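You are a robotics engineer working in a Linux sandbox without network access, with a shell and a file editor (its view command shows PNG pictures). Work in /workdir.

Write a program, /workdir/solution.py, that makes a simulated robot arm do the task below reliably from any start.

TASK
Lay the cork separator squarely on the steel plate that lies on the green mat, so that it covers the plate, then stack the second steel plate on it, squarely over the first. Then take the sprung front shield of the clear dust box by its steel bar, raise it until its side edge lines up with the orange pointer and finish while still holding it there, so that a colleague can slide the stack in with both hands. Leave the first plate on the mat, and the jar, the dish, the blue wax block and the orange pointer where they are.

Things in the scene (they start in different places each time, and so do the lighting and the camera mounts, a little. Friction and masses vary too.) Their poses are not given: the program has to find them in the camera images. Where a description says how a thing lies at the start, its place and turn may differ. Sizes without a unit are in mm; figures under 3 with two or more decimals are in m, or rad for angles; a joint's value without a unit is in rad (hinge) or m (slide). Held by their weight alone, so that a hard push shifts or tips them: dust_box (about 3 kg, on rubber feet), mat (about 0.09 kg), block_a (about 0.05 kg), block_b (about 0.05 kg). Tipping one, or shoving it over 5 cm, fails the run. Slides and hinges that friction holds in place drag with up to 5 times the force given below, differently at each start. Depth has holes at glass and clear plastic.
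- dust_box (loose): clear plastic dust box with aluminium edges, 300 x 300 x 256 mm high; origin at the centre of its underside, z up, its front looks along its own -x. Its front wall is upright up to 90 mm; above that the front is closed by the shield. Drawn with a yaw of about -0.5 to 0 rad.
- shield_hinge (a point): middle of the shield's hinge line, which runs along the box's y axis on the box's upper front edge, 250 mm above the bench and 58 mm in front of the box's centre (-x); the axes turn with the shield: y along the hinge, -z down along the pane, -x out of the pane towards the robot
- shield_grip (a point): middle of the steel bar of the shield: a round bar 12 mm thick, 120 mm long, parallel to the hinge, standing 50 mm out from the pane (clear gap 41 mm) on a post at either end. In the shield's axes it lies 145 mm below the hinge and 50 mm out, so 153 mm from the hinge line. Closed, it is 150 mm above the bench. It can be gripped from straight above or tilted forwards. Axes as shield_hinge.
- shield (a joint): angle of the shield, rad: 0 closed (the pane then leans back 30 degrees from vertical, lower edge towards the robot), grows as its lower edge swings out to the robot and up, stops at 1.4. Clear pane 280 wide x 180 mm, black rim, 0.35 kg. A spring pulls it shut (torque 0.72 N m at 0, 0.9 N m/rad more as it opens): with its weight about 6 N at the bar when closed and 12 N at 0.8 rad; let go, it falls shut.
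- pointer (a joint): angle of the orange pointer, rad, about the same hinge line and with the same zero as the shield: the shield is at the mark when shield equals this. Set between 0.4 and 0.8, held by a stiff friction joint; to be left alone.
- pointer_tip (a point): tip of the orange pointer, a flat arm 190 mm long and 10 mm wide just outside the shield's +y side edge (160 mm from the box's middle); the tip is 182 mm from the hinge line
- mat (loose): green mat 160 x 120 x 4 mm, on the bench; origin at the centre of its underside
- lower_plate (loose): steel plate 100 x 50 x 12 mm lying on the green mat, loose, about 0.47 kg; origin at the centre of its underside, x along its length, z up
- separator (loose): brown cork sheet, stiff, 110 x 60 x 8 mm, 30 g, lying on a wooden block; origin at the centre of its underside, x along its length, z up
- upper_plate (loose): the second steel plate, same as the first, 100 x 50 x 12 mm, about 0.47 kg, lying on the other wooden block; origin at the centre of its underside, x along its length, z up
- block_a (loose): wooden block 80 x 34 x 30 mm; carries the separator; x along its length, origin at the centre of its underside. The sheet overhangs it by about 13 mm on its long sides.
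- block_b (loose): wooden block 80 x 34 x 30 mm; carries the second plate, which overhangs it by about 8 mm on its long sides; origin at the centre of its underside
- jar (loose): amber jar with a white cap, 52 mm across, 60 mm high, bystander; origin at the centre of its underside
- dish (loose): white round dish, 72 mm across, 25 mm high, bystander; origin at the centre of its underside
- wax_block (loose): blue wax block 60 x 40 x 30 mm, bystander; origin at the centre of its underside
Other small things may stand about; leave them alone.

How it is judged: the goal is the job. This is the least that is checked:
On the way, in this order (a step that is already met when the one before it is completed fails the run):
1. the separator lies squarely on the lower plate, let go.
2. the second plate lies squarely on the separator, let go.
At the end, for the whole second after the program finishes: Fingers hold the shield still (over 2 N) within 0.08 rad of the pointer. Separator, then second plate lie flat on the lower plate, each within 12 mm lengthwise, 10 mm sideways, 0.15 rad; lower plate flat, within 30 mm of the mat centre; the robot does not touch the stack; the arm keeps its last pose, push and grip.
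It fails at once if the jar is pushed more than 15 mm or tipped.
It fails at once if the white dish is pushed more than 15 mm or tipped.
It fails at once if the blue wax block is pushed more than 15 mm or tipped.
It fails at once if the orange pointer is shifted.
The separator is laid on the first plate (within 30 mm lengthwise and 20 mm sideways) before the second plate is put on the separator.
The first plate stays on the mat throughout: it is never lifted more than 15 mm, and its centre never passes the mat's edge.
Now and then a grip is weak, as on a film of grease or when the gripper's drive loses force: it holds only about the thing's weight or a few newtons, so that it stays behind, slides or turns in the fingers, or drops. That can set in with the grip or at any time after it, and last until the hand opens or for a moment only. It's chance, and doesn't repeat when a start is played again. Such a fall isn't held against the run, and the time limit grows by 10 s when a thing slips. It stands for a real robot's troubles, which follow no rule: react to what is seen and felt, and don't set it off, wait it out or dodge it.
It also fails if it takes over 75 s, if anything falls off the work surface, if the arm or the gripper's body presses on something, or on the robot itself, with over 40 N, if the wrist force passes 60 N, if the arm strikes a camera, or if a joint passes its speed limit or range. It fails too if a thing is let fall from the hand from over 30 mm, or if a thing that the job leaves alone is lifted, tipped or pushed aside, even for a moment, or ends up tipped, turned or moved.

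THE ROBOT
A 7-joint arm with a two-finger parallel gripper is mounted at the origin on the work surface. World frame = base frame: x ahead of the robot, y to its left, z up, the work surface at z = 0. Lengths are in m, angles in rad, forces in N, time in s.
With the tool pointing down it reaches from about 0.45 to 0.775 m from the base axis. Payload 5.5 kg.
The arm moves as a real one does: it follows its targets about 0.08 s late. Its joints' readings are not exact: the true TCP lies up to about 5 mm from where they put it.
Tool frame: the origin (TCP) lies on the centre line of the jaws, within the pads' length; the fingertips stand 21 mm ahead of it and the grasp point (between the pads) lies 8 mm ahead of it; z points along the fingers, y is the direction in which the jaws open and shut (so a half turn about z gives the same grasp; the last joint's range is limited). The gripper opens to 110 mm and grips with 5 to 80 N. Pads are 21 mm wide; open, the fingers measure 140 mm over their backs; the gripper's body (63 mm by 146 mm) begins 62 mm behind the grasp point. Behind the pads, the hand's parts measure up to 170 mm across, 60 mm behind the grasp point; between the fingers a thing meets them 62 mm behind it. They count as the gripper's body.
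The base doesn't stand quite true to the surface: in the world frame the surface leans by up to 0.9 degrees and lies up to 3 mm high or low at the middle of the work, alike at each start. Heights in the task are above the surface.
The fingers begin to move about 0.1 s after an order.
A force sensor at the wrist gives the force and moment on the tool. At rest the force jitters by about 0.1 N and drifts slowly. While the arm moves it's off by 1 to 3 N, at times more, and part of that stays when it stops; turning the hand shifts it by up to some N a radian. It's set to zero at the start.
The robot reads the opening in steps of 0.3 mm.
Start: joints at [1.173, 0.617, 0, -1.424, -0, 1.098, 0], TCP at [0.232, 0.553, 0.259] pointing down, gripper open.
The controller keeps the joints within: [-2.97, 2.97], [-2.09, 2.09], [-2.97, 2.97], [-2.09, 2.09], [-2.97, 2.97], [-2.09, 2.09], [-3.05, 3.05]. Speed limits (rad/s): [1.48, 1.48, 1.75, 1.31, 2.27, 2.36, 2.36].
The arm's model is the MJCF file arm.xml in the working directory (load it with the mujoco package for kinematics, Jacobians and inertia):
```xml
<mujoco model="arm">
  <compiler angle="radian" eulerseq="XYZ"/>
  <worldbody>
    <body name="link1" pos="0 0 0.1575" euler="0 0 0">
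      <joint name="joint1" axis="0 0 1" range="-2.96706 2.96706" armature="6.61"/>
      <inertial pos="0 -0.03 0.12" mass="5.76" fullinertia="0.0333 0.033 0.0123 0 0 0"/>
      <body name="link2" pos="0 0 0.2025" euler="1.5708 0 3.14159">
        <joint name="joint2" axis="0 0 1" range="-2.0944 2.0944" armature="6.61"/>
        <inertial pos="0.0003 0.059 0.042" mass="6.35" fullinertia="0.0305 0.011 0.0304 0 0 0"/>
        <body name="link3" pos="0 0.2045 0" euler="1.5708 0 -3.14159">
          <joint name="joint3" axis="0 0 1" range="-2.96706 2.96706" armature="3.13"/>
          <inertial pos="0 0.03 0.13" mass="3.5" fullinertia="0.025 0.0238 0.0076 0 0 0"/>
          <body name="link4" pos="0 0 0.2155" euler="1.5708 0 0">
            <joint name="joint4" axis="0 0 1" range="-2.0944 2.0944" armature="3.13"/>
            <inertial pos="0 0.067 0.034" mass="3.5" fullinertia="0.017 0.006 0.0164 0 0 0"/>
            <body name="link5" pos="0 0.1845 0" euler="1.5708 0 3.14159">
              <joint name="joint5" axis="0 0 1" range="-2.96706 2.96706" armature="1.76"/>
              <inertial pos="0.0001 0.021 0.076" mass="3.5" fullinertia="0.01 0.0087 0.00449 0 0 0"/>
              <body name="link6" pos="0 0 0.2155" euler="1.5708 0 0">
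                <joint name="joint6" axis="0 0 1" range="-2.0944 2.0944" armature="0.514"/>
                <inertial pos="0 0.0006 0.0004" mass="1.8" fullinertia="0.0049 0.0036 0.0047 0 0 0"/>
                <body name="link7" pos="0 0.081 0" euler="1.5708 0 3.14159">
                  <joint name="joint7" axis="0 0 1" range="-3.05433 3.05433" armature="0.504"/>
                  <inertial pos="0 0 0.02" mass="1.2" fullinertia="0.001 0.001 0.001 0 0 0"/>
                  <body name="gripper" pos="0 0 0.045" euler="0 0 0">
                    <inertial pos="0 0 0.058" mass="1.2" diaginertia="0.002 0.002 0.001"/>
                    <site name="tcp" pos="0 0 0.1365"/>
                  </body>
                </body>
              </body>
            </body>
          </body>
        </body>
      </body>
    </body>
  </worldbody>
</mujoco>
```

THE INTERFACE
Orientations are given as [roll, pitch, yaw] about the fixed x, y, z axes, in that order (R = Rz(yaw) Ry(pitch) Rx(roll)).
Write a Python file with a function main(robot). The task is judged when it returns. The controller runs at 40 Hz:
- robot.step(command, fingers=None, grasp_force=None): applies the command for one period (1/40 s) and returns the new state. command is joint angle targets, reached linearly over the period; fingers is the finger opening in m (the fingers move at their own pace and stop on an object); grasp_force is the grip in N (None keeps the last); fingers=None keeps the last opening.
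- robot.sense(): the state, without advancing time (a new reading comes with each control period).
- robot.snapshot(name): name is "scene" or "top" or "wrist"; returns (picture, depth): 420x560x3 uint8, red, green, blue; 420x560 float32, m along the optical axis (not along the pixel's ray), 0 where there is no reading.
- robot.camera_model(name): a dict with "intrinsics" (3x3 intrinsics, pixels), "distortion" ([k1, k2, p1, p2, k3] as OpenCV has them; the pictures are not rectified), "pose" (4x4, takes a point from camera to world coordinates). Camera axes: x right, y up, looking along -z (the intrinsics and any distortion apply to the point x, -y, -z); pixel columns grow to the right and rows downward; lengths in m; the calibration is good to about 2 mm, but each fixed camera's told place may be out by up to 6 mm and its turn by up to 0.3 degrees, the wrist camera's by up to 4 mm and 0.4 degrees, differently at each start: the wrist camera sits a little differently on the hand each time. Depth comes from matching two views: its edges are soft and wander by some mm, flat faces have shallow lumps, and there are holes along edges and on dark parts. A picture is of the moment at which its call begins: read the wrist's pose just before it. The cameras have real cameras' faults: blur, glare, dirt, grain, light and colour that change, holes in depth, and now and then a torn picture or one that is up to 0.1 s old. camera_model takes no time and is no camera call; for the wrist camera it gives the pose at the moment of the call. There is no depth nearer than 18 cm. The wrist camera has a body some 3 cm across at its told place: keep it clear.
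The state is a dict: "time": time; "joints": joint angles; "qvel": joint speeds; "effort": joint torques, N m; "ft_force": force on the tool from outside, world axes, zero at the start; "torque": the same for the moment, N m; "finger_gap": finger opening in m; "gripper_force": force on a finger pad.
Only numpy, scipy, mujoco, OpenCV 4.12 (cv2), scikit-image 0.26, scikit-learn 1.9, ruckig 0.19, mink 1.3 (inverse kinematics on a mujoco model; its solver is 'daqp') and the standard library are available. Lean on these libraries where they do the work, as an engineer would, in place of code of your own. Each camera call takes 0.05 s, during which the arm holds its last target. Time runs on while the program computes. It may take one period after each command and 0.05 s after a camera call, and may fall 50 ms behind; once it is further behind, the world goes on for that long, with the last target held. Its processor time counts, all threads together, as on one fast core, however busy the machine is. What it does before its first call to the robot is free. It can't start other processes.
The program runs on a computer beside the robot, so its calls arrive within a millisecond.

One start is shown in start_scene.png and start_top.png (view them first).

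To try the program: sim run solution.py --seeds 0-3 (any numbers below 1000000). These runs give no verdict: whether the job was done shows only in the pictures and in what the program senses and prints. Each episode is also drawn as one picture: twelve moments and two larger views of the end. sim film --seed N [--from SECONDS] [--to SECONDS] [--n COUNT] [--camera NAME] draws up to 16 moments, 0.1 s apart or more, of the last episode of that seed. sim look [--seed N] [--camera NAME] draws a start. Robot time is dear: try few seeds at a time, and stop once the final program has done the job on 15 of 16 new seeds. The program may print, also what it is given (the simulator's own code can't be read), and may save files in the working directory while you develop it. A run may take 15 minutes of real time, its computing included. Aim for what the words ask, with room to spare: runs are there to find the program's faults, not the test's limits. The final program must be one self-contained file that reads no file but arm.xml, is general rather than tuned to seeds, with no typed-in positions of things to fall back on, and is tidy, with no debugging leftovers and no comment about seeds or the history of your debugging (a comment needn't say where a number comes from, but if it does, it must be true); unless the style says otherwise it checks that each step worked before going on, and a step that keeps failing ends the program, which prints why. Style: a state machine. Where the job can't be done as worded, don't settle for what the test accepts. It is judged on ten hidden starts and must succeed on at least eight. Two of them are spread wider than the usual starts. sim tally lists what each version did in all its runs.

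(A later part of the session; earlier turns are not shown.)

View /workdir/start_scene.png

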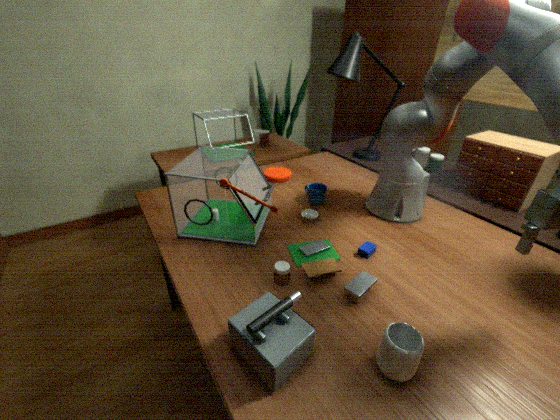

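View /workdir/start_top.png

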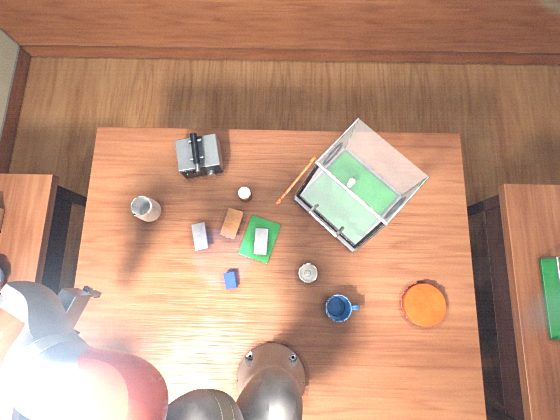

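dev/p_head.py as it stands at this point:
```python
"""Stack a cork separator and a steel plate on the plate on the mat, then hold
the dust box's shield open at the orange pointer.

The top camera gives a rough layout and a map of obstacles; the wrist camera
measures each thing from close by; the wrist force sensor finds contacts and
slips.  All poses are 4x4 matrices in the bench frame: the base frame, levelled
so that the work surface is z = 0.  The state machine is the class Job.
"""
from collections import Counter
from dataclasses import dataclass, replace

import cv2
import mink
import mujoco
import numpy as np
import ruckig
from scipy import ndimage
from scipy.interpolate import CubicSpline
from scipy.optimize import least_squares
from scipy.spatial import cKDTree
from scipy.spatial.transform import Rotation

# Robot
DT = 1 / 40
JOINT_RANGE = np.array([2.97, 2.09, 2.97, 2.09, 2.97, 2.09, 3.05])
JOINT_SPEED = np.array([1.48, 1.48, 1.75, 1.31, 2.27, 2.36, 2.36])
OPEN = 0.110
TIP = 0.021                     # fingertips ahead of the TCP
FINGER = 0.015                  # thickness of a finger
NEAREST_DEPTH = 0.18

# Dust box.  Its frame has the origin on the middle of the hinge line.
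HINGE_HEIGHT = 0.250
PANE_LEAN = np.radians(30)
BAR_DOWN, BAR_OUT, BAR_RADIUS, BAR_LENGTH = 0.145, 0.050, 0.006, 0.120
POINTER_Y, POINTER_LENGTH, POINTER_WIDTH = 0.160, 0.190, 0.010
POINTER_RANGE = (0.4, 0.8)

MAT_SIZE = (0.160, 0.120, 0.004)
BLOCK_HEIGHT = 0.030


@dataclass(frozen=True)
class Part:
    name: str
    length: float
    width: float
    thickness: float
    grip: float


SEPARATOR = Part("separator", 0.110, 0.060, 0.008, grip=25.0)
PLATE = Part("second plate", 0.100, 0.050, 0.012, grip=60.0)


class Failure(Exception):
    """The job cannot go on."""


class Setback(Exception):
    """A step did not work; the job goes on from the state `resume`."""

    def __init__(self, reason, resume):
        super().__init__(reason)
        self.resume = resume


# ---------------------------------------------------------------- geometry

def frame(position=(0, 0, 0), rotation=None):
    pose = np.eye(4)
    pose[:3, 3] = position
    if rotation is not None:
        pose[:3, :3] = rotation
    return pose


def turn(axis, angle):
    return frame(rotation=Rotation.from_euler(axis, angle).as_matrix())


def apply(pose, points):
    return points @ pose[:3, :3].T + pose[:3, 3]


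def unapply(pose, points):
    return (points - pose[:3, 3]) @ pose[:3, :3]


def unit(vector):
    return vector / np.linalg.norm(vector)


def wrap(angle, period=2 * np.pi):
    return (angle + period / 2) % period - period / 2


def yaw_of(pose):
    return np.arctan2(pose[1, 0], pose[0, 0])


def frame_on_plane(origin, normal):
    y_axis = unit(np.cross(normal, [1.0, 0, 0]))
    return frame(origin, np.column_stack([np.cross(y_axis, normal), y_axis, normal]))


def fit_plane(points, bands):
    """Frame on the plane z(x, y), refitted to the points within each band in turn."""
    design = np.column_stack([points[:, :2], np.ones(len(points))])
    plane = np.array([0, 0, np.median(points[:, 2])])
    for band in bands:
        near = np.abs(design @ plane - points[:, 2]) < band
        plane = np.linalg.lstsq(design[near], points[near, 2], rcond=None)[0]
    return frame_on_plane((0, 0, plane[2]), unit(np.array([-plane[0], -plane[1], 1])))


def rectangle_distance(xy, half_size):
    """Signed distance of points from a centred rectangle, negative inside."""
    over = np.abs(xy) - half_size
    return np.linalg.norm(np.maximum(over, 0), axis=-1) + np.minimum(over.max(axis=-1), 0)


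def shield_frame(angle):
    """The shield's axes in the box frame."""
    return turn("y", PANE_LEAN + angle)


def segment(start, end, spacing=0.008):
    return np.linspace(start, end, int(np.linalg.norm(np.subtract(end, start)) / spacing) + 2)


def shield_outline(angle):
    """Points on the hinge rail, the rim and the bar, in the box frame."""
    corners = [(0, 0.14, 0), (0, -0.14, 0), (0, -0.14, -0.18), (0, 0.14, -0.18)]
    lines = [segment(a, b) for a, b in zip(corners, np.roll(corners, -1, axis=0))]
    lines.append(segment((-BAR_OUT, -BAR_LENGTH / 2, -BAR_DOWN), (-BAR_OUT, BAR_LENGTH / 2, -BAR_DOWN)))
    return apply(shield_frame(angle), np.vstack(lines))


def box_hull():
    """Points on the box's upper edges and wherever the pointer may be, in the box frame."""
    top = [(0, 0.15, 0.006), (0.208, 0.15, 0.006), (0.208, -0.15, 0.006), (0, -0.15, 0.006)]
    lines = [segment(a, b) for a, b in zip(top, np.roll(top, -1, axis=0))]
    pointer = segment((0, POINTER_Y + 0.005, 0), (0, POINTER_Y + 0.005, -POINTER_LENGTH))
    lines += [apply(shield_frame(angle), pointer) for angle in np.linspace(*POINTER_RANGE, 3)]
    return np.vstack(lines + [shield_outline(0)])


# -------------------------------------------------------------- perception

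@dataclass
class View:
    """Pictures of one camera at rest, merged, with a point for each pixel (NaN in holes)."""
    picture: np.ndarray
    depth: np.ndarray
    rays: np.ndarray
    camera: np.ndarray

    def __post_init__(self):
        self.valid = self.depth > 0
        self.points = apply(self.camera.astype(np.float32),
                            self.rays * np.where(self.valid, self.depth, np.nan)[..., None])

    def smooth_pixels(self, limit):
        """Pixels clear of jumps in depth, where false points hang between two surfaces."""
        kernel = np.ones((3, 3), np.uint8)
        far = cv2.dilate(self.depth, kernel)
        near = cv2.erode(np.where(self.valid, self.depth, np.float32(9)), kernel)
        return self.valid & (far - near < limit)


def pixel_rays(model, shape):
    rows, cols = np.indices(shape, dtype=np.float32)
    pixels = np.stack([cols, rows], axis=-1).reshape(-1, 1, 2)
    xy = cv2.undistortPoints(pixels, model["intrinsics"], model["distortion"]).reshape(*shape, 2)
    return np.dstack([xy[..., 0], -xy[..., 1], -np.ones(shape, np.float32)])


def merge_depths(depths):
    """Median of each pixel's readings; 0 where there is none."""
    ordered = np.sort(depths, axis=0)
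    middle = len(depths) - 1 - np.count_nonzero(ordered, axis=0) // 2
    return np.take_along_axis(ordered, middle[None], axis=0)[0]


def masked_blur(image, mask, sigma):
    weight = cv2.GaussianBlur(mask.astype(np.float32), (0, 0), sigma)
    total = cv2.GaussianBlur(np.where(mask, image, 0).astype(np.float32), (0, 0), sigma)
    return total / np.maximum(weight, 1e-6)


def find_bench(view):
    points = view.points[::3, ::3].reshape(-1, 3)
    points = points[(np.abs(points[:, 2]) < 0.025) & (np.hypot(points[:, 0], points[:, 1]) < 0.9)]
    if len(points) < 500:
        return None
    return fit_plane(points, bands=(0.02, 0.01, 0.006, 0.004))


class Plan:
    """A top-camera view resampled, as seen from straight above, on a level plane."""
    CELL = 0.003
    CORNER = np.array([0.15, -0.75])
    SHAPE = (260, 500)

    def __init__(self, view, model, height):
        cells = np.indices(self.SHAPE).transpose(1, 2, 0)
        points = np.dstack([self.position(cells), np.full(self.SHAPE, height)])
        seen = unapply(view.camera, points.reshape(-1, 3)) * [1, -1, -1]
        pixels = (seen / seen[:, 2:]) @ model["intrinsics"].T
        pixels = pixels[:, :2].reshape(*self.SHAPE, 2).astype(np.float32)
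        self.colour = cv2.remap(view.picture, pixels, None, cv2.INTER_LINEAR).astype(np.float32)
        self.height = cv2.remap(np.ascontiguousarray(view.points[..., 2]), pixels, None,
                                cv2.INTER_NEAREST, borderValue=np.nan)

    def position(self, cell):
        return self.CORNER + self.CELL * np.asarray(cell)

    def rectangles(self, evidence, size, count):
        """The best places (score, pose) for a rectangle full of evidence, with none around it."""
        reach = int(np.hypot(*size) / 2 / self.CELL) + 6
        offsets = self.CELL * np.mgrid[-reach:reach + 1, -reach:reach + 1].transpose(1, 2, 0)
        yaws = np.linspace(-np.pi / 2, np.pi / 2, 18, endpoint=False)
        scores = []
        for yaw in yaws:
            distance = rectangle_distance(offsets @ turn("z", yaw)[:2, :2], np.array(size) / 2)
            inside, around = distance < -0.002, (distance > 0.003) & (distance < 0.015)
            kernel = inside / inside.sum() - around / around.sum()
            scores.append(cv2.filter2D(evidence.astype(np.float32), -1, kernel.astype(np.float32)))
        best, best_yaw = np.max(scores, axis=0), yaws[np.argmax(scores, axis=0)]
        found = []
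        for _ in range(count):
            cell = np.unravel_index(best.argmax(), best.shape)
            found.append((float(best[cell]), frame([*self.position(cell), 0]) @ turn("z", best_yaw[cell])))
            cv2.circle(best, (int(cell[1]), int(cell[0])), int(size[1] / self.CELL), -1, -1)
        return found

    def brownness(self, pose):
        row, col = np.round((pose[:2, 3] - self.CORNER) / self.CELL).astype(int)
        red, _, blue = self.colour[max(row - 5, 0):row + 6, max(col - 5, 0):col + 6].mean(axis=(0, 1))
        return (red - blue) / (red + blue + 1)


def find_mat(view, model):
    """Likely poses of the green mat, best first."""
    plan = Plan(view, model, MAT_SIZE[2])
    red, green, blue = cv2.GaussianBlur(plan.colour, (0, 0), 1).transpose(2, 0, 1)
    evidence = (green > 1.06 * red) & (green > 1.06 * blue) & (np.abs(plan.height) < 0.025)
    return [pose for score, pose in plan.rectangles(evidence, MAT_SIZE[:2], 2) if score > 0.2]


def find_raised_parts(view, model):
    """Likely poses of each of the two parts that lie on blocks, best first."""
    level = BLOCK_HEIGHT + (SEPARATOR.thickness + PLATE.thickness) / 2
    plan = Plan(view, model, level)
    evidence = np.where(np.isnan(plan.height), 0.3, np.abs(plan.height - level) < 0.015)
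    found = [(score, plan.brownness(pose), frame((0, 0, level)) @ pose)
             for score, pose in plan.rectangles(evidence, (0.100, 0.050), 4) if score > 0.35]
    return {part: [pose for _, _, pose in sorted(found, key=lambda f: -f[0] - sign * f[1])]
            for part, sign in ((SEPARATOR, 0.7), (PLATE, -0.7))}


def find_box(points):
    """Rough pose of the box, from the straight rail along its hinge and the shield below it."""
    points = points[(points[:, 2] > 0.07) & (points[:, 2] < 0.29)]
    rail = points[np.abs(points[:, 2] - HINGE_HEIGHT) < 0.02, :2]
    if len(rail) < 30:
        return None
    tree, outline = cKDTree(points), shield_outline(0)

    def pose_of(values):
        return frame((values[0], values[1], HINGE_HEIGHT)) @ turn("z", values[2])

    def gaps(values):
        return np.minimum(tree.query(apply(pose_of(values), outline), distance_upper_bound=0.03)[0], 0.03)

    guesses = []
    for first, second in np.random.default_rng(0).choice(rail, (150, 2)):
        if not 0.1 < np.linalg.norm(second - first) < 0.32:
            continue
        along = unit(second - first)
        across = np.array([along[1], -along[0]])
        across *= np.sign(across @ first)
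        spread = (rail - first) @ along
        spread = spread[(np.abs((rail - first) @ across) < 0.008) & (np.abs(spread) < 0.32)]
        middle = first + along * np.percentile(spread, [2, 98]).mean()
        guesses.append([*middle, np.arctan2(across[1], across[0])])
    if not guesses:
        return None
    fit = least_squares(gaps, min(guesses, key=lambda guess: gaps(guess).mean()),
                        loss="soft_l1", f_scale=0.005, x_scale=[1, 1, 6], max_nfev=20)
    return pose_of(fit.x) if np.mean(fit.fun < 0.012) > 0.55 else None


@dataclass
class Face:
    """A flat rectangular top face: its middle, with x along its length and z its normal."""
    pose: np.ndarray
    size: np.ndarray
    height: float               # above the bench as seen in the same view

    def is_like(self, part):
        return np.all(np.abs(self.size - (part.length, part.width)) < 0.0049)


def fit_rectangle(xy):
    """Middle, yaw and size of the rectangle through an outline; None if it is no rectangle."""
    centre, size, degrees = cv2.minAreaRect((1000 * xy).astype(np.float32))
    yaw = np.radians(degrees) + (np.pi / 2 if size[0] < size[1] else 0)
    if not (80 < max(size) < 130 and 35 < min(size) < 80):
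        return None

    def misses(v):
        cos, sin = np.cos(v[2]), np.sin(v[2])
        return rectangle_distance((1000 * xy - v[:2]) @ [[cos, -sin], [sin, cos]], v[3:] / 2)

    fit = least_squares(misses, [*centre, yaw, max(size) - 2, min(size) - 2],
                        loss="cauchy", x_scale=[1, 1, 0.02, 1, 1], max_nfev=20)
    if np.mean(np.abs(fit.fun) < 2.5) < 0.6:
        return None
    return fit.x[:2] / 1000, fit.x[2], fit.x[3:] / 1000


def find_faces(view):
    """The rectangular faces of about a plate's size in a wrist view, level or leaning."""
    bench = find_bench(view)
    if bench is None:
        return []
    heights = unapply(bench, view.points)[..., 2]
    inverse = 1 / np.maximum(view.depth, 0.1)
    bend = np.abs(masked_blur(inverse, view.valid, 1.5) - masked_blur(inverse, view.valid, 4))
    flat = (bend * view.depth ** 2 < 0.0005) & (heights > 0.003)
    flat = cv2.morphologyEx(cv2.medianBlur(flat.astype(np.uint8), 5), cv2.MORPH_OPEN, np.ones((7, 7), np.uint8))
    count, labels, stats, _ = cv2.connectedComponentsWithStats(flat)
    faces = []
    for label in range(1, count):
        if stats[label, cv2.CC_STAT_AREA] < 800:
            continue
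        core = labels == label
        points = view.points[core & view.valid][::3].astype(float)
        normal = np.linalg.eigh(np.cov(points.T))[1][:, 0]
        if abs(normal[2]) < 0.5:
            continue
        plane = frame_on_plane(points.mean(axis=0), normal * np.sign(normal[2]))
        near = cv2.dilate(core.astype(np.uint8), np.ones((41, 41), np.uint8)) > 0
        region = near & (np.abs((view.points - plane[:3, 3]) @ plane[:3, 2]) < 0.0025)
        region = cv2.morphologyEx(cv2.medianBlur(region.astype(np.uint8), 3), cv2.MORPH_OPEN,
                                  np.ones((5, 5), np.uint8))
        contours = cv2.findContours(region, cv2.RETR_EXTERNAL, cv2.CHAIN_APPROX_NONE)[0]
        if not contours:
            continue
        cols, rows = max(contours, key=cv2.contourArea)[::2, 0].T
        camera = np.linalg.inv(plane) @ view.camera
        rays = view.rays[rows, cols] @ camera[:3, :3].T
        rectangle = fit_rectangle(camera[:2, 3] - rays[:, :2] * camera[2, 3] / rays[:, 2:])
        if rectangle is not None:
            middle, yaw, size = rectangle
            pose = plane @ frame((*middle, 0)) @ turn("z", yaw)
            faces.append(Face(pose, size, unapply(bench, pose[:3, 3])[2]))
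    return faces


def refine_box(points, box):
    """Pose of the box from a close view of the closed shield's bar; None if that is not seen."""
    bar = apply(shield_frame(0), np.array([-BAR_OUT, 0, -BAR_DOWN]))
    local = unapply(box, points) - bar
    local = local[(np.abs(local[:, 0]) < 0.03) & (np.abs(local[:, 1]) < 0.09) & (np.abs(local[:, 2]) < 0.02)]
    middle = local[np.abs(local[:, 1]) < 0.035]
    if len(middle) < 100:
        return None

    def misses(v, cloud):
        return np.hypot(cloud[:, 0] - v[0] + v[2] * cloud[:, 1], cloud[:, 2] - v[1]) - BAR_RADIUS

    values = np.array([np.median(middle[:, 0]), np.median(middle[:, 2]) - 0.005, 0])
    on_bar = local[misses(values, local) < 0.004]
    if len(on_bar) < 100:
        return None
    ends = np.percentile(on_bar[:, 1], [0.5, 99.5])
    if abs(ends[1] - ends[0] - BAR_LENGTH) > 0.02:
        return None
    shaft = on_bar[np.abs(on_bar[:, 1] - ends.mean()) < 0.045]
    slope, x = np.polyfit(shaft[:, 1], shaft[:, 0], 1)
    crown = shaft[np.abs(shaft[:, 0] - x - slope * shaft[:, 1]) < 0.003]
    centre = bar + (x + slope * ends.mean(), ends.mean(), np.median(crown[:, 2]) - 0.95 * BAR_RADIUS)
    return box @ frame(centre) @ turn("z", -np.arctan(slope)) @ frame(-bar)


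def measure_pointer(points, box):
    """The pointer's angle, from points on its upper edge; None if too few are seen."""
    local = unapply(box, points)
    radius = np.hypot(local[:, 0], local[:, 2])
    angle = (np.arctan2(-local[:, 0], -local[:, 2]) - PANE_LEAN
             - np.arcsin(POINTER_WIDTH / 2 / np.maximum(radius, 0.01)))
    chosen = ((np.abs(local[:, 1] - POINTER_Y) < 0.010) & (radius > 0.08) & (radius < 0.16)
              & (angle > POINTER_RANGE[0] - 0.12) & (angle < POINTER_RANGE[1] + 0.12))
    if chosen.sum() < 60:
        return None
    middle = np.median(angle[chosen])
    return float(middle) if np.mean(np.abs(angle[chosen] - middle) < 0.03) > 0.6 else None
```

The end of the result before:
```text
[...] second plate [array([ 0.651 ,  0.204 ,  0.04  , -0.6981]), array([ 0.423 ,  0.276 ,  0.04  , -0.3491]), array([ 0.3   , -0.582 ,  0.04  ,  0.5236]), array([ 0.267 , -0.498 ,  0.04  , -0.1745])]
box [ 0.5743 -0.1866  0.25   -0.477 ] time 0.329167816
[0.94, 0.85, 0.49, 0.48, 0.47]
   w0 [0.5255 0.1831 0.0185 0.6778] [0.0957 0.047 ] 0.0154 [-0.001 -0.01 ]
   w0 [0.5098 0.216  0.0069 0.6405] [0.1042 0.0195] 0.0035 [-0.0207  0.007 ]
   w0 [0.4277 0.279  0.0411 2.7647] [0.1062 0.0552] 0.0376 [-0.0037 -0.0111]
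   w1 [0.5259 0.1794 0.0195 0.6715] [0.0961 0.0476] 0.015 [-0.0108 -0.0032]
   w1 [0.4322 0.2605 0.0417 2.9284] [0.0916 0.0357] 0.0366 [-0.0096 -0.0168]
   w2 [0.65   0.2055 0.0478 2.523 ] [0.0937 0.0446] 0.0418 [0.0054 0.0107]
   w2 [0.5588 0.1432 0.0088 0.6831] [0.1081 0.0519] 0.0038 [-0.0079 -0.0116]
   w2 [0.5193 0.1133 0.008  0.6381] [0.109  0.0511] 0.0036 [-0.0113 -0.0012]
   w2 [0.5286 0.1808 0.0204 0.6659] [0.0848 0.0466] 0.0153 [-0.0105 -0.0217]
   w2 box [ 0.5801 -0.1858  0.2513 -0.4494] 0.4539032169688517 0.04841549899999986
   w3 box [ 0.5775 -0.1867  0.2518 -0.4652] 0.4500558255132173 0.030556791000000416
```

```bash
cd /workdir; python - <<'E'
s=open('dev/p_head.py').read()
s=s.replace('''    found = [(score, plan.brownness(pose), frame((0, 0, level)) @ pose)
             for score, pose in plan.rectangles(evidence, (0.100, 0.050), 4) if score > 0.35]
    return {part: [pose for _, _, pose in sorted(found, key=lambda f: -f[0] - sign * f[1])]
            for part, sign in ((SEPARATOR, 0.7), (PLATE, -0.7))}
''','''    found = [frame((0, 0, level)) @ pose for score, pose in plan.rectangles(evidence, (0.100, 0.050), 4)
             if score > 0.4 and 0.35 < np.hypot(*pose[:2, 3]) < 0.85]
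    pair = sorted(found[:2], key=plan.brownness)
    return {PLATE: pair + found[2:], SEPARATOR: pair[::-1] + found[2:]}
''')
s=s.replace('''< 0.0049)''','''< (0.007, 0.0049))''')
s=s.replace('''            faces.append(Face(pose, size, unapply(bench, pose[:3, 3])[2]))''','''            faces.append(Face(pose, size + 2 * EDGE_LOSS, unapply(bench, pose[:3, 3])[2]))''')
s=s.replace('''NEAREST_DEPTH = 0.18
''','''GRASP_POINT = 0.008             # middle of the pads ahead of the TCP
EDGE_LOSS = 0.0017              # soft edges in the wrist camera's depth eat this much of a face
LOOK_HEIGHT = 0.20              # of the TCP, for close views of the bench
''')
s=s.replace('''def find_faces(view):
    """The rectangular faces of about a plate's size in a wrist view, level or leaning."""
    bench = find_bench(view)
    if bench is None:
        return []
''','''def find_faces(view, bench):
    """The rectangular faces of about a plate's size in a wrist view, level or leaning."""
''').replace("(heights > 0.003)","(heights > 0.0055)")
s=s.replace('''    rays: np.ndarray
    camera: np.ndarray
''','''    rays: np.ndarray
    intrinsics: np.ndarray
    camera: np.ndarray
''').replace('''    def smooth_pixels(''','''    def project(self, points):
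        """Pixel (column, row) and depth of points; the lenses' slight distortion is left out."""
        seen = unapply(self.camera, points) * [1, -1, -1]
        depth = np.maximum(seen[..., 2:], 1e-3)
        return (seen / depth) @ self.intrinsics[:2].T, depth[..., 0]

    def smooth_pixels(''')
s=s.replace('''        seen = unapply(view.camera, points.reshape(-1, 3)) * [1, -1, -1]
        pixels = (seen / seen[:, 2:]) @ model["intrinsics"].T
        pixels = pixels[:, :2].reshape(*self.SHAPE, 2).astype(np.float32)
''','''        pixels = view.project(points)[0].astype(np.float32)
''').replace("view, model, ","view, ").replace("(view, model)","(view)").replace("from scipy import ndimage\n","")
open('dev/p_head.py','w').write(s)
E
cat > dev/p_tail.py <<'E'


class Cameras:
    def __init__(self, arm):
        self.arm = arm
        self.rays = {}
        self.wrist_shift = np.zeros(3)      # true place of the wrist camera, in its told frame

    def view(self, name, count=3):
        robot = self.arm.robot
        model = robot.camera_model(name)
        pictures, depths = zip(*(robot.snapshot(name) for _ in range(count)))
        if name not in self.rays:
            self.rays[name] = pixel_rays(model, depths[0].shape)
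        camera = np.linalg.inv(self.arm.bench) @ model["pose"]
        if name == "wrist":
            camera = camera @ frame(self.wrist_shift)
        picture = np.mean(pictures, axis=0, dtype=np.float32)
        return View(picture, merge_depths(depths), self.rays[name], model["intrinsics"], camera)


# --------------------------------------------------------------- obstacles

def thin_out(points, cell=0.004):
    """The highest point of each cell of the bench."""
    points = points[np.argsort(-points[:, 2])]
    cells = np.floor(points[:, :2] / cell).astype(int)
    return points[np.unique(cells[:, 0] * 10000 + cells[:, 1], return_index=True)[1]]


def hand_shapes(opening, held=None):
    """The hand as prisms that run back along the tool's axis.

    Each is (middle, half size, rounding, z of its front face) in the tool frame.
    """
    finger = (opening + FINGER) / 2
    shapes = [((0, finger), (0.012, FINGER / 2), 0, TIP),
              ((0, -finger), (0.012, FINGER / 2), 0, TIP),
              ((0, 0), (0.032, 0.085), 0, -0.046),          # body
              ((-0.055, 0), (0.035, 0.020), 0, -0.092),     # camera
              ((0, 0), (0, 0), 0.055, -0.120),              # flange
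              ((0, 0), (0, 0), 0.090, -0.185)]              # wrist
    if held is not None:
        shapes.append(((0, 0), held, 0, TIP + 0.004))
    return shapes


def clearance(points, pose, shapes, headroom=0.0):
    """Sideways room between the hand and the points that it does not pass over."""
    local = unapply(pose, points)
    local = local[(local[:, 2] < TIP + 0.004 + headroom) & (np.abs(local[:, :2]).max(axis=1) < 0.14)]
    room = 0.05
    for middle, half_size, rounding, front in shapes:
        beside = local[local[:, 2] < front + headroom, :2]
        if len(beside):
            room = min(room, rectangle_distance(beside - middle, half_size).min() - rounding)
    return room


class Obstacles:
    """Points on the tops of things, kept up to date by the wrist camera."""

    def __init__(self, seen, box):
        self.box = apply(box, box_hull())
        self.seen = thin_out(seen)

    def points(self, apart_from=None):
        seen = self.seen
        if apart_from is not None:
            local = unapply(apart_from.pose, seen)
            seen = seen[rectangle_distance(local[:, :2], apart_from.size / 2) > 0.004]
        return np.vstack([seen, self.box])

    def update(self, view, bench):
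        """Forget the points that the view sees again or sees through, and add its own."""
        pixels, depth = view.project(self.seen)
        cols, rows = np.round(pixels).astype(int).T
        inside = (cols >= 0) & (cols < view.depth.shape[1]) & (rows >= 0) & (rows < view.depth.shape[0])
        reading = np.zeros(len(depth))
        reading[inside] = cv2.dilate(view.depth, np.ones((7, 7), np.uint8))[rows[inside], cols[inside]]
        stale = (reading > depth - 0.008) & (depth > 0.18)
        sure = cv2.erode(cv2.medianBlur(view.smooth_pixels(0.006).astype(np.uint8), 5), np.ones((3, 3), np.uint8))
        fresh = view.points[::2, ::2][((sure > 0) & view.valid)[::2, ::2]]
        fresh = fresh[unapply(bench, fresh)[:, 2] > 0.003]
        self.seen = thin_out(np.vstack([self.seen[~stale], fresh]))


# ------------------------------------------------------------------ motion

DOWN = turn("y", np.pi)


def hand_pose(position, heading):
    """The tool pointing down, with the wrist camera on the side of `heading`."""
    return frame(position) @ turn("z", heading) @ DOWN


def raised(pose, rise):
    return frame((0, 0, rise)) @ pose


def at_height(pose, height):
    return raised(pose, height - pose[2, 3])


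def azimuth(position):
    return np.arctan2(position[1], position[0])


def split_attitude(pose):
    """The tool's lean (a rotation vector) and its heading relative to the arm's own."""
    axis = np.cross(pose[:3, 2], [0, 0, 1.0])
    lean = axis / np.sinc(np.arccos(np.clip(-pose[2, 2], -1, 1)) / np.pi)
    upright = Rotation.from_rotvec(-lean).as_matrix() @ pose[:3, :3] @ DOWN[:3, :3]
    return lean, wrap(yaw_of(upright) - azimuth(pose[:3, 3]))


def line(start, goal, bulge=0.0):
    """A path s -> pose, s from 0 to 1, bowed sideways by `bulge`.

    The hand turns the way round that keeps the last joint within its range.
    """
    (lean0, twist0), (lean1, twist1) = split_attitude(start), split_attitude(goal)
    shift = goal[:3, 3] - start[:3, 3]
    side = bulge * np.cross([0, 0, 1.0], shift) / max(np.linalg.norm(shift), 1e-6)
    if np.linalg.norm(shift) < 0.05 and abs(wrap(twist1 - twist0)) < 0.1:
        twist1 = twist0 + wrap(twist1 - twist0)

    def path(s):
        position = start[:3, 3] + s * shift + 4 * s * (1 - s) * side
        upright = hand_pose(position, azimuth(position) + twist0 + s * (twist1 - twist0))
        lean = Rotation.from_rotvec(lean0 + s * (lean1 - lean0)).as_matrix()
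        return frame(position, lean @ upright[:3, :3])

    return path


def progress(speed, acceleration):
    """Values of s from 0 to 1, one for each control period, with limited jerk."""
    request, trajectory = ruckig.InputParameter(1), ruckig.Trajectory(1)
    request.current_position, request.target_position = [0.0], [1.0]
    request.max_velocity, request.max_acceleration = [speed], [acceleration]
    request.max_jerk = [10 * acceleration]
    ruckig.Ruckig(1).calculate(request, trajectory)
    times = DT * np.arange(1, np.ceil(trajectory.duration / DT) + 1)
    return [trajectory.at_time(min(time, trajectory.duration))[0][0] for time in times]


class Arm:
    def __init__(self, robot):
        model = mujoco.MjModel.from_xml_path("arm.xml")
        model.jnt_range[:] = np.outer(JOINT_RANGE - 0.03, [-1, 1])
        self.configuration = mink.Configuration(model)
        self.limits = [mink.ConfigurationLimit(model)]
        self.tool_task = mink.FrameTask("tcp", "site", position_cost=1.0, orientation_cost=0.5, lm_damping=0.1)
        self.elbow_task = mink.PostureTask(model, cost=[0, 0, 0.004, 0, 0, 0, 0])
        self.elbow_task.set_target(np.zeros(7))
        self.robot = robot
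        self.bench = np.eye(4)              # the bench frame in the base frame
        self.state = robot.sense()
        self.target = np.array(self.state["joints"])

    @property
    def gap(self):
        return self.state["finger_gap"]

    @property
    def force(self):
        return np.asarray(self.state["ft_force"]) @ self.bench[:3, :3]

    def pose(self, joints=None):
        """The tool's pose at the given joint angles, or else at the target."""
        self.configuration.update(self.target if joints is None else joints)
        tool = self.configuration.get_transform_frame_to_world("tcp", "site").as_matrix()
        return np.linalg.inv(self.bench) @ tool

    def solve(self, pose, seed):
        """Joint angles near `seed` for a pose; None if it is out of reach."""
        self.tool_task.set_target(mink.SE3.from_matrix(self.bench @ pose))
        self.configuration.update(seed)
        for _ in range(25):
            change = mink.solve_ik(self.configuration, [self.tool_task, self.elbow_task], 1.0, "daqp",
                                   damping=1e-5, limits=self.limits)
            self.configuration.integrate_inplace(change, 1.0)
            error = self.tool_task.compute_error(self.configuration)
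            if np.linalg.norm(error[:3]) < 1e-4 and np.linalg.norm(error[3:]) < 1e-3:
                return self.configuration.q.copy()
        return None

    def reaches(self, pose):
        twist = np.clip(split_attitude(pose)[1], -2.9, 2.9)
        return self.solve(pose, np.array([azimuth(pose[:3, 3]), 0.7, 0, -1.5, 0, 0.9, -twist])) is not None

    def step(self, joints=None, **hand):
        if joints is not None:
            allowed = 0.85 * JOINT_SPEED * DT
            self.target = self.target + np.clip(joints - self.target, -allowed, allowed)
        self.state = self.robot.step(self.target, **hand)

    def wait(self, seconds):
        """Hold still; returns the mean force over the last three periods."""
        forces = []
        for _ in range(round(seconds / DT)):
            self.step()
            forces.append(self.force)
        return np.mean(forces[-3:], axis=0)

    def open_to(self, opening):
        self.step(fingers=opening)
        for _ in range(round(2.0 / DT)):
            if abs(self.gap - opening) < 0.002:
                return
            self.step()

    def close(self, force):
        """Shut the fingers until they stand still; returns their gap."""
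        self.step(fingers=0.0, grasp_force=force)
        gaps = []
        while len(gaps) * DT < 2.0 and (len(gaps) < 10 or gaps[-5] - gaps[-1] > 0.0004):
            self.step()
            gaps.append(self.gap)
        return self.gap

    def follow(self, path, speed=0.4, acceleration=1.2, until=None):
        """Follow a path.  Returns True if `until` came true, which stops the arm."""
        knots = np.linspace(0, 1, 11)
        poses = [path(s) for s in knots]
        joints = [self.target]
        for pose in poses[1:]:
            joints.append(self.solve(pose, joints[-1]))
            if joints[-1] is None:
                raise Failure(f"the arm cannot reach {np.round(pose[:3, 3], 3)}")
        spline = CubicSpline(knots, joints)
        length = np.linalg.norm(np.diff([pose[:3, 3] for pose in poses], axis=0), axis=1).sum()
        joint_time = np.max(np.abs(spline(np.linspace(0, 1, 41), 1)) / JOINT_SPEED)
        steps = progress(1 / max(length / speed, joint_time / 0.8, 1e-3),
                         1 / max(length / acceleration, joint_time / 2.5, 1e-3))
        self.step()
        start_force = self.force
        for s in steps + [1.0] * 3:
            self.step(spline(s))
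            if until is not None and until():
                self.halt()
                return True
            if np.linalg.norm(self.force - start_force) > 30:
                self.halt()
                raise Failure("the hand ran into something")
        return False

    def halt(self):
        """Stop as near as can be to where the arm is, which lags behind its target."""
        self.step(np.array(self.state["joints"]) + 0.03 * np.array(self.state["qvel"]) * 0)

    def move(self, goal, **options):
        return self.follow(line(self.pose(), goal), **options)

    def advance(self, goal, limit, speed, until=lambda: False):
        """Move along the fingers.  Returns True if stopped by a push of `limit` N or by `until`."""
        rest = self.wait(0.1)
        return self.move(goal, speed=speed, acceleration=0.8,
                         until=lambda: (rest - self.force) @ goal[:3, 2] > limit or until())


# --------------------------------------------------------------- the job

@dataclass
class Grasp:
    pose: np.ndarray            # of the tool
    span: float                 # of the part between the pads
    opening: float
    in_hand: np.ndarray         # the part's top face in the tool frame
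    footprint: tuple            # half size of the part along the tool's x and y


def grasp_options(part, face):
    """Ways (cost, Grasp) to take a part by its edges, with the fingertips just above its underside."""
    for crosswise, span, extent in ((True, part.width, part.length), (False, part.length, part.width)):
        if span > OPEN - 0.008:
            continue
        closing, other = face.pose[:3, :2].T[::-1] if crosswise else face.pose[:3, :2].T
        y_axis = unit(closing * [1, 1, 0])
        z_axis = unit(np.cross(other, y_axis))
        z_axis *= -np.sign(z_axis[2])
        slant = abs(closing[2])
        depth = part.thickness - 0.0025 + (span / 2 * slant if slant > 0.03 else 0)
        for offset in (0, 0.012, -0.012, 0.024, -0.024) if crosswise else (0,):
            for sign in (1, -1):
                rotation = np.column_stack([np.cross(sign * y_axis, z_axis), sign * y_axis, z_axis])
                pose = frame(face.pose[:3, 3] + offset * other + (depth - TIP) * z_axis, rotation)
                in_hand = (frame((-offset * other @ rotation[:, 0], 0, TIP - depth)) @ DOWN
                           @ turn("z", 0 if crosswise else np.pi / 2))
                for play in (0.024, 0.012):
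                    cost = (abs(offset) / 0.012 + 3 * (not crosswise) + 25 * slant + (play < 0.02)
                            + 0.3 * abs(split_attitude(pose)[1]))
                    yield cost, Grasp(pose, span, min(span + play, OPEN), in_hand,
                                      (extent / 2 + abs(offset), span / 2))


def misfit(face, base):
    """How far a face is off the base plate: lengthwise, sideways, in turn and in lean."""
    relative = np.linalg.inv(base.pose) @ face.pose
    return np.abs([*relative[:2, 3], wrap(yaw_of(relative), np.pi), np.linalg.norm(relative[:2, 2])])


class Job:
    """The state machine.  Each state is a method that returns the next state."""
    SQUARE = (0.005, 0.004, 0.06, 0.05)     # greatest misfit that counts as square
    SETBACKS = 4                            # allowed in any one state
    BAR_TILTS = (0.45, 0.3, 0.15)           # forward tilts of the hand at the closed shield, best first

    def __init__(self, robot):
        self.arm = Arm(robot)
        self.cameras = Cameras(self.arm)
        self.obstacles = None
        self.box = None
        self.pointer = None                 # its angle
        self.mats = []                      # likely poses of the mat
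        self.hints = {}                     # for each part, poses where it may lie, best first
        self.spare_block = None             # top of the block that carried the separator
        self.base = None                    # Face of the first plate
        self.part = SEPARATOR               # the part in work,
        self.face = None                    # its Face,
        self.seat = None                    # the surface where it is to go,
        self.grasp = None                   # and its Grasp
        self.bar_grip = None                # the tool's pose in the shield's axes
        self.shield = 0.0                   # angle to which the hand has brought the shield
        self.free_force = None              # the sensor's reading before the bar was gripped

    def run(self):
        state, setbacks = self.survey, Counter()
        while state is not None:
            try:
                state = state()
            except Setback as setback:
                self.report(f"{state.__name__}: {setback}")
                setbacks[state.__name__] += 1
                if setbacks[state.__name__] > self.SETBACKS:
                    raise Failure(f"{state.__name__} keeps failing: {setback}") from None
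                state = setback.resume

    def report(self, message):
        print(f"[{self.arm.state['time']:5.1f} s] {message}")

    # Getting about and looking

    def room(self, poses, shapes, headroom=0.02):
        points = self.obstacles.points()
        points = points[points[:, 2] > min(pose[2, 3] for pose in poses) - TIP - headroom - 0.05]
        return min(clearance(points, pose, shapes, headroom) for pose in poses)

    def travel(self, goal):
        """Take the empty hand to a pose: straight if the way is free, else over the top."""
        start, shapes = self.arm.pose(), hand_shapes(OPEN)
        needed = min(0.02, self.room([start, goal], shapes) - 0.003)
        routes = [[start, goal]]
        for height in np.arange(max(start[2, 3], goal[2, 3]), 0.42, 0.04):
            routes.append([start, at_height(start, height), at_height(goal, height), goal])
        for route in routes:
            legs = [line(a, b) for a, b in zip(route, route[1:]) if not np.allclose(a, b, atol=5e-4)]
            if all(self.room([leg(s) for s in np.linspace(0, 1, 12)], shapes) >= needed for leg in legs):
                for leg in legs:
                    self.arm.follow(leg)
                return
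        raise Failure("there is no free way for the hand")

    def viewpoint(self, hint, swing=0.0):
        """The lowest pose over a thing, in line with it, with room to turn the hand by `swing`."""
        direction = azimuth(hint[:3, 3])
        xy = unit(hint[:2, 3]) * np.clip(np.linalg.norm(hint[:2, 3]), 0.42, 0.74)
        twist = wrap(yaw_of(hint) - direction, np.pi)
        for height in np.arange(LOOK_HEIGHT, 0.36, 0.025):
            poses = [hand_pose((*xy, height), direction + twist - np.copysign(angle, twist))
                     for angle in np.linspace(0, swing, 8 if swing else 1)]
            if self.room(poses, hand_shapes(OPEN)) >= 0.02:
                break
        return poses[0], poses[-1]

    def look_from(self, pose):
        self.arm.step(fingers=OPEN)
        self.travel(pose)
        self.arm.open_to(OPEN)
        self.arm.wait(0.2)
        for _ in range(3):
            view = self.cameras.view("wrist")
            bench = find_bench(view)
            if bench is not None:
                return view, bench
        raise Failure("the wrist camera does not see the bench")

    def look_at(self, hint):
        view, bench = self.look_from(self.viewpoint(hint)[0])
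        self.obstacles.update(view, bench)
        return view, find_faces(view, bench)

    def search(self, hints, fits):
        """The face that `fits`, measured from straight above it; None if it is at none of the hints."""
        for hint in hints:
            for last_look in (False, True):
                faces = [face for face in self.look_at(hint)[1] if fits(face)]
                if not faces:
                    break
                face = min(faces, key=lambda f: np.linalg.norm(f.pose[:2, 3] - hint[:2, 3]))
                if last_look or np.linalg.norm(face.pose[:2, 3] - hint[:2, 3]) < 0.025:
                    return face
                hint = face.pose
        return None

    def is_base(self, face):
        return (face.is_like(PLATE) and abs(face.height - MAT_SIZE[2] - PLATE.thickness) < 0.003
                and (self.base is None or np.hypot(*misfit(face, self.base)[:2]) < 0.03))

    def is_part(self, face):
        return face.is_like(self.part) and not self.is_base(face)

    # States: finding things

    def survey(self):
        """Get the rough layout from the top camera."""
        self.arm.bench = np.eye(4)
        view = self.cameras.view("top")
        bench = find_bench(view)
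        if bench is None:
            raise Setback("the bench is not seen", self.survey)
        view = replace(view, camera=np.linalg.inv(bench) @ view.camera)
        x, y, z = view.points.transpose(2, 0, 1)
        hand = self.arm.pose()[:2, 3]
        robot = (z > 0.3) | (np.hypot(x, y) < 0.2) | ((z > 0.15) & (np.hypot(x - hand[0], y - hand[1]) < 0.13))
        others = cv2.dilate(robot.astype(np.uint8), np.ones((11, 11), np.uint8)) == 0
        points = view.points[others & (z > 0.015) & (np.hypot(x, y) < 1.1)].astype(float)

        self.box, self.mats, self.hints = find_box(points), find_mat(view), find_raised_parts(view)
        if self.box is None:
            raise Setback("the dust box is not seen", self.survey)
        if not self.mats:
            raise Setback("the mat is not seen", self.survey)
        if len(self.hints[PLATE]) < 2:
            raise Setback("the separator and the second plate are not both seen", self.survey)
        self.obstacles = Obstacles(points, self.box)
        # The camera's depth gives the bench's lean well, but not its height.
        self.arm.bench = raised(bench, -apply(bench, self.mats[0][:3, 3])[2])
        return self.calibrate

    def calibrate(self):
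        """Find the wrist camera's true offset by seeing the separator from two sides and touching it."""
        hints = self.hints[SEPARATOR]
        sights = []
        for pose in self.viewpoint(hints[0], swing=2.5)[::-1]:
            view, bench = self.look_from(pose)
            faces = [face for face in find_faces(view, bench) if face.is_like(SEPARATOR)]
            if not faces:
                hints.append(hints.pop(0))
                raise Setback("the separator is not where it seemed to be", self.calibrate)
            sights.append((pose[:2, :2], faces[0].pose[:2, 3], bench[:2, 2]))
        face = faces[0]
        (axes0, place0, lean0), (axes1, place1, lean1) = sights
        correction = axes1 @ np.linalg.inv(axes0 - axes1)
        shift, lean = correction @ (place1 - place0), lean1 + correction @ (lean1 - lean0)
        if np.linalg.norm(shift) > 0.012:
            raise Setback("two views of the separator disagree", self.calibrate)

        xy, top = place1 + shift, face.pose[2, 3]
        touch = hand_pose((*xy, top + TIP), yaw_of(pose @ DOWN))
        self.arm.step(fingers=0.01, grasp_force=20.0)
        if self.arm.advance(raised(touch, 0.011), limit=8, speed=0.25):
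            self.arm.move(pose)
            raise Setback("the hand met something above the separator", self.calibrate)
        touched = self.arm.advance(raised(touch, -0.011), limit=2.5, speed=0.012)
        felt = self.arm.pose()[2, 3] - TIP
        self.arm.move(pose)
        if not touched:
            raise Setback("the separator is not felt where it is seen", self.calibrate)

        self.cameras.wrist_shift += np.append(shift, felt - top) @ view.camera[:3, :3]
        self.arm.bench = (self.arm.bench @ frame_on_plane((*xy, felt - face.height), unit(np.append(lean, 1)))
                          @ frame((*-xy, 0)))
        hints[0] = frame((*xy, face.height)) @ turn("z", yaw_of(face.pose))
        self.spare_block = raised(hints[0], -SEPARATOR.thickness)
        self.report(f"wrist camera corrected by {np.round(1000 * self.cameras.wrist_shift, 1)} mm")
        return self.measure_base

    def measure_base(self):
        self.base = self.search(self.mats, self.is_base)
        if self.base is None:
            raise Setback("the first plate is not seen on the mat", self.measure_base)
        return self.take_on(SEPARATOR)

    def take_on(self, part, seat=None):
        """Start work on a part; its seat is its place in the stack unless another is given."""
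        if seat is None:
            level = frame(self.base.pose[:3, 3]) @ turn("z", yaw_of(self.base.pose))
            seat = raised(level, SEPARATOR.thickness if part is PLATE else 0)
        self.part, self.seat = part, seat
        return self.locate_part

    def locate_part(self):
        self.face = self.search(self.hints[self.part], self.is_part)
        if self.face is None:
            raise Setback(f"the {self.part.name} is not seen", self.locate_part)
        self.hints[self.part] = [self.face.pose]
        return self.pick

    # States: stacking

    def best_of(self, options, points):
        """Of (cost, Grasp) options, the cheapest within reach, counting lack of room as cost."""
        ranked = []
        for cost, grasp in sorted(options, key=lambda option: option[0]):
            if ranked and cost > min(total for total, _ in ranked):
                break
            shapes = hand_shapes(grasp.opening)
            room = min(clearance(points, grasp.pose, shapes[:2]), clearance(points, grasp.pose, shapes[2:]) - 0.004)
            if room > -0.01 and self.arm.reaches(grasp.pose):
                ranked.append((cost + 800 * max(0.008 - room, 0), grasp))
        if not ranked:
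            raise Failure(f"there is no room for the hand to handle the {self.part.name}")
        return min(ranked, key=lambda option: option[0])[1]

    def pick(self):
        arm, part = self.arm, self.part
        self.grasp = grasp = self.best_of(grasp_options(part, self.face), self.obstacles.points(self.face))
        arm.step(fingers=grasp.opening)
        above = at_height(grasp.pose, arm.pose()[2, 3])
        near = grasp.pose @ frame((0, 0, -0.025))
        if np.linalg.norm(Rotation.from_matrix(arm.pose()[:3, :3].T @ above[:3, :3]).as_rotvec()) > 0.2:
            self.travel(above)
        if arm.advance(near, limit=10, speed=0.3) or arm.advance(grasp.pose, limit=5, speed=0.04):
            arm.move(above)
            raise Setback(f"the hand met something on its way to the {part.name}", self.locate_part)
        if abs(arm.close(part.grip) - grasp.span) > 0.008:
            arm.open_to(grasp.opening)
            arm.move(above)
            raise Setback(f"the fingers missed the {part.name}", self.locate_part)
        return self.carry

    def part_is_lost(self):
        return self.arm.gap < self.grasp.span - 0.01

    def carry_route(self, goal):
        """Paths to a pose over the goal: low, and around things rather than over them."""
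        start = self.arm.pose()
        shapes = hand_shapes(self.grasp.span, self.grasp.footprint)
        points = self.obstacles.points(self.face)
        away = np.minimum(*(np.linalg.norm(points[:, :2] - end[:2, 3], axis=1) for end in (start, goal))) > 0.07
        bystanders = cKDTree(points[away & (points[:, 2] > 0.018), :2])
        lowest = max(start[2, 3], goal[2, 3]) + 0.025 + 0.05 * np.linalg.norm(start[:2, 2])
        routes = []
        for bulge in (0, 0.05, -0.05, 0.1, -0.1, 0.15, -0.15):
            flat = [line(start, goal, bulge)(s) for s in np.linspace(0, 1, 14)]
            radii = [np.linalg.norm(pose[:2, 3]) for pose in flat]
            if min(radii) < min(0.44, radii[0], radii[-1]) - 0.01 or max(radii) > max(0.74, radii[0], radii[-1]):
                continue
            nearness = np.clip(0.07 - bystanders.query([pose[:2, 3] for pose in flat])[0], 0, None).max()
            for height in np.arange(lowest, 0.36, 0.02):
                cost = height + 0.15 * abs(bulge) + nearness
                if routes and cost > min(route[0] for route in routes):
                    break
                poses = [at_height(pose, height) for pose in flat]
                rooms = [clearance(points, pose, shapes, headroom=0.012) for pose in poses]
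                if min(rooms) >= min(0.015, max(min(rooms[0], rooms[-1]) - 0.002, 0.005)):
                    routes.append((cost, height, bulge))
                    break
        if not routes:
            raise Failure(f"there is no free way to carry the {self.part.name}")
        _, height, bulge = min(routes)
        lifted = at_height(start, height)
        return line(start, lifted), line(lifted, at_height(goal, height), bulge)

    def carry(self):
        """Carry the part over its seat and lower it until it is felt to rest there."""
        arm, part, grasp = self.arm, self.part, self.grasp
        twist = split_attitude(grasp.pose)[1]
        goals = [raised(self.seat, part.thickness) @ turn("z", flip) @ np.linalg.inv(grasp.in_hand)
                 for flip in (0, np.pi)]
        options = [(0.5 * abs(split_attitude(goal)[1] - twist), replace(grasp, pose=goal)) for goal in goals]
        points = self.obstacles.points(self.face)
        goal = self.best_of(options, points[rectangle_distance(unapply(self.seat, points)[:, :2], (0.06, 0.035)) > 0]).pose

        lost = any(arm.follow(path, speed=0.3, acceleration=0.8, until=self.part_is_lost)
                   for path in self.carry_route(goal))
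        if not lost and not arm.advance(raised(goal, 0.005), limit=8, speed=0.06, until=self.part_is_lost):
            arm.advance(raised(goal, -0.006), limit=3.5, speed=0.01, until=self.part_is_lost)
        here = arm.pose() @ grasp.in_hand
        if self.part_is_lost():
            self.hints[part] = [here, (here + self.face.pose) / 2, self.face.pose]
            arm.step(fingers=grasp.opening)
            arm.move(at_height(arm.pose(), max(LOOK_HEIGHT, arm.pose()[2, 3])))
            raise Setback(f"the {part.name} slipped from the fingers", self.inspect_stack)
        self.hints[part] = [here]
        return self.release

    def release(self):
        arm = self.arm
        arm.open_to(self.grasp.opening)
        arm.move(at_height(arm.pose(), LOOK_HEIGHT))
        return self.inspect_stack

    def inspect_stack(self):
        """See what lies on the first plate and decide what is left to do."""
        view, faces = self.look_at(self.base.pose)
        stacked = [face for face in faces if np.hypot(*misfit(face, self.base)[:2]) < 0.045]
        for face in stacked:
            rise, off = face.height - self.base.height, misfit(face, self.base)
            square = np.all(off < self.SQUARE)
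            words = f"{1000 * off[0]:.1f} mm lengthwise, {1000 * off[1]:.1f} mm sideways, {off[2]:.3f} rad"
            if self.is_base(face):
                self.base = face
                return self.take_on(SEPARATOR)
            if face.is_like(SEPARATOR):
                if square and abs(rise - SEPARATOR.thickness) < 0.003:
                    self.report(f"the separator lies on the first plate, off by {words}")
                    return self.take_on(PLATE)
                self.hints[SEPARATOR] = [face.pose]
                raise Setback(f"the separator is off by {words}", self.take_on(SEPARATOR))
            if face.is_like(PLATE):
                self.hints[PLATE] = [face.pose]
                if not square or abs(rise - SEPARATOR.thickness - PLATE.thickness) > 0.003:
                    raise Setback(f"the second plate is off by {words}", self.take_on(PLATE))
                if self.separator_sticks_out(view):
                    raise Setback("the separator has shifted under the second plate",
                                  self.take_on(PLATE, self.spare_block))
                self.report(f"the second plate lies on the separator, off by {words}")
                return self.measure_shield
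        raise Setback("the top of the stack is not made out", self.take_on(self.part))

    def separator_sticks_out(self, view):
        local = unapply(self.base.pose, view.points[view.valid])
        beyond = rectangle_distance(local[np.abs(local[:, 2] - SEPARATOR.thickness) < 0.002, :2],
                                    (SEPARATOR.length / 2, SEPARATOR.width / 2))
        return np.count_nonzero((beyond > 0.005) & (beyond < 0.012)) > 100

    # States: the shield

    def measure_shield(self):
        """Measure the bar and the pointer from a pose that has both in view."""
        view, _ = self.look_from(self.box @ hand_pose((-0.115, 0.07, 0.11), np.pi / 2))
        points = view.points[view.smooth_pixels(0.008)].astype(float)
        box = refine_box(points, self.box)
        if box is None:
            raise Setback("the shield's bar is not seen", self.measure_shield)
        self.box, self.pointer = box, measure_pointer(points, box)
        if self.pointer is None:
            raise Setback("the pointer is not seen", self.measure_shield)
        self.report(f"the pointer stands at {self.pointer:.3f} rad")
        return self.grip_bar

    def on_bar(self, angle):
        return self.box @ shield_frame(angle) @ self.bar_grip

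    def grip_bar(self):
        """Grip the bar with a hand that will turn with the shield, so that the bar lies still in the pads."""
        arm = self.arm
        for tilt in self.BAR_TILTS:
            self.bar_grip = (frame((-BAR_OUT, 0, -BAR_DOWN)) @ turn("y", -PANE_LEAN - tilt)
                             @ hand_pose((0, 0, 0), np.pi / 2) @ frame((0, 0, -GRASP_POINT + 0.002)))
            grip = self.on_bar(0)
            near = grip @ frame((0, 0, -0.05))
            if all(arm.reaches(pose) for pose in (near, grip, self.on_bar(self.pointer))):
                break
        else:
            raise Failure("the shield's bar is out of reach")
        arm.step(fingers=0.04)
        arm.move(near)
        arm.open_to(0.04)
        if arm.advance(grip, limit=6, speed=0.06):
            self.leave_bar()
            raise Setback("the hand met something on its way to the bar", self.measure_shield)
        self.free_force, self.shield = arm.wait(0.15), 0.0
        arm.close(70.0)
        if not self.bar_is_held():
            self.leave_bar()
            raise Setback("the fingers missed the bar", self.measure_shield)
        return self.raise_shield

    def bar_is_held(self):
        return abs(self.arm.gap - 2 * BAR_RADIUS) < 0.004

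    def leave_bar(self):
        self.arm.open_to(0.04)
        self.arm.move(self.arm.pose() @ frame((0, 0, -0.05)))
        self.arm.move(at_height(self.arm.pose(), max(self.arm.pose()[2, 3], HINGE_HEIGHT + 0.06)))

    def swing_shield(self, goal):
        """Swing the shield to an angle, yielding to pushes across the fingers.  False if the bar is lost."""
        arm, start = self.arm, self.shield
        distance = max(abs(goal - start), 0.01)
        for s in [0.0] * 4 + progress(0.4 / distance, 0.8 / distance) + [1.0] * 4:
            self.shield = start + s * (goal - start)
            push = (arm.force - self.free_force) @ self.on_bar(self.shield)[:3, 1]
            self.bar_grip = self.bar_grip @ frame((0, 3e-4 * DT * (push - np.clip(push, -6, 6)), 0))
            joints = arm.solve(self.on_bar(self.shield), arm.target)
            if joints is None:
                raise Failure("the shield's arc is out of reach")
            arm.step(joints)
            if not self.bar_is_held():
                return False
        return True

    def raise_shield(self):
        if not self.swing_shield(self.pointer):
            self.leave_bar()
            raise Setback("the bar slipped from the fingers", self.measure_shield)
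        return self.check_hold

    def check_hold(self):
        self.arm.wait(0.4)
        self.cameras.view("scene")
        if not self.bar_is_held():
            self.leave_bar()
            raise Setback("the bar slipped from the fingers", self.measure_shield)
        self.report("done: the shield is held at the pointer")
        return None


def main(robot):
    cv2.setNumThreads(1)
    try:
        Job(robot).run()
    except Failure as failure:
        print(f"stopped: {failure}")
E
cat dev/p_head.py dev/p_tail.py > solution.py
cat > dev/log.py <<'E'
import sys,pickle,time,traceback,numpy as np
sys.path.insert(0,'/workdir')
import solution as S
class Rec:
    def __init__(s,r): s.r=r; s.log=[]; s.views=[]; s.marks=[]
    def step(s,q,**k):
        st=s.r.step(q,**k); s.log.append((st,np.array(q),k)); return st
    def sense(s): return s.r.sense()
    def snapshot(s,n): return s.r.snapshot(n)
    def camera_model(s,n): return s.r.camera_model(n)
def main(robot,patch=None):
    np.set_printoptions(precision=4,suppress=True)
    S.cv2.setNumThreads(1)
    r=Rec(robot); job=S.Job(r); key=int(abs(robot.camera_model('top')['pose'][0,3])*1e5)
    ov=job.cameras.view
    def view(n,*a,**k):
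        v=ov(n,*a,**k); r.views.append((n,job.arm.state['time'],v.picture,v.depth,v.intrinsics,v.camera)); return v
    job.cameras.view=view
    for n in 'survey calibrate measure_base locate_part pick carry release inspect_stack measure_shield grip_bar raise_shield check_hold'.split():
        def mk(f,n):
            def g():
                r.marks.append((n,job.arm.state['time'])); return f()
            g.__name__=n; return g
        setattr(job,n,mk(getattr(job,n),n))
    if patch: patch(job,r)
    try: job.run()
    except S.Failure as e: print('stopped',e)
    except Exception: traceback.print_exc(file=sys.stdout)
    finally:
        print(key,' '.join(f'{n}@{t:.1f}' for n,t in r.marks))
        pickle.dump(dict(log=r.log,views=[(n,t,p.astype(np.uint8),*x) for n,t,p,*x in r.views],marks=r.marks,box=job.box,pointer=job.pointer,bench=job.arm.bench,grip=job.bar_grip,base=job.base and job.base.pose,obst=job.obstacles and job.obstacles.points()),open(f'/workdir/data/r_{key}.pkl','wb'))
E
sim run dev/log.py --seeds 0
```

```text
seed 0: ran (39.54 s, 0.34 s of it while the program computed)
  peaks (forces smoothed over 0.04 s; joint_speed as a share of its limit): {'wrist_N': 19.67, 'joint_speed': 0.8}
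  printed:
    [  8.4 s] wrist camera corrected by [-1.1  1.  -1.2] mm
    [ 19.6 s] the separator lies on the first plate, off by 0.1 mm lengthwise, 0.0 mm sideways, 0.004 rad
    [ 29.7 s] the second plate lies on the separator, off by 0.5 mm lengthwise, 0.3 mm sideways, 0.007 rad
    [ 31.5 s] the pointer stands at 0.725 rad
    [ 38.1 s] done: the shield is held at the pointer
    33314 survey@0.0 calibrate@0.0 measure_base@8.4 locate_part@9.9 pick@11.5 carry@14.1 release@17.9 inspect_stack@19.1 locate_part@19.6 pick@21.5 carry@24.0 release@28.0 inspect_stack@29.2 measure_shield@29.7 grip_bar@31.5 raise_shield@35.1 check_hold@37.7
seed 0 drawn, picture: /workdir/pics/film_7_0.png
1 run
```

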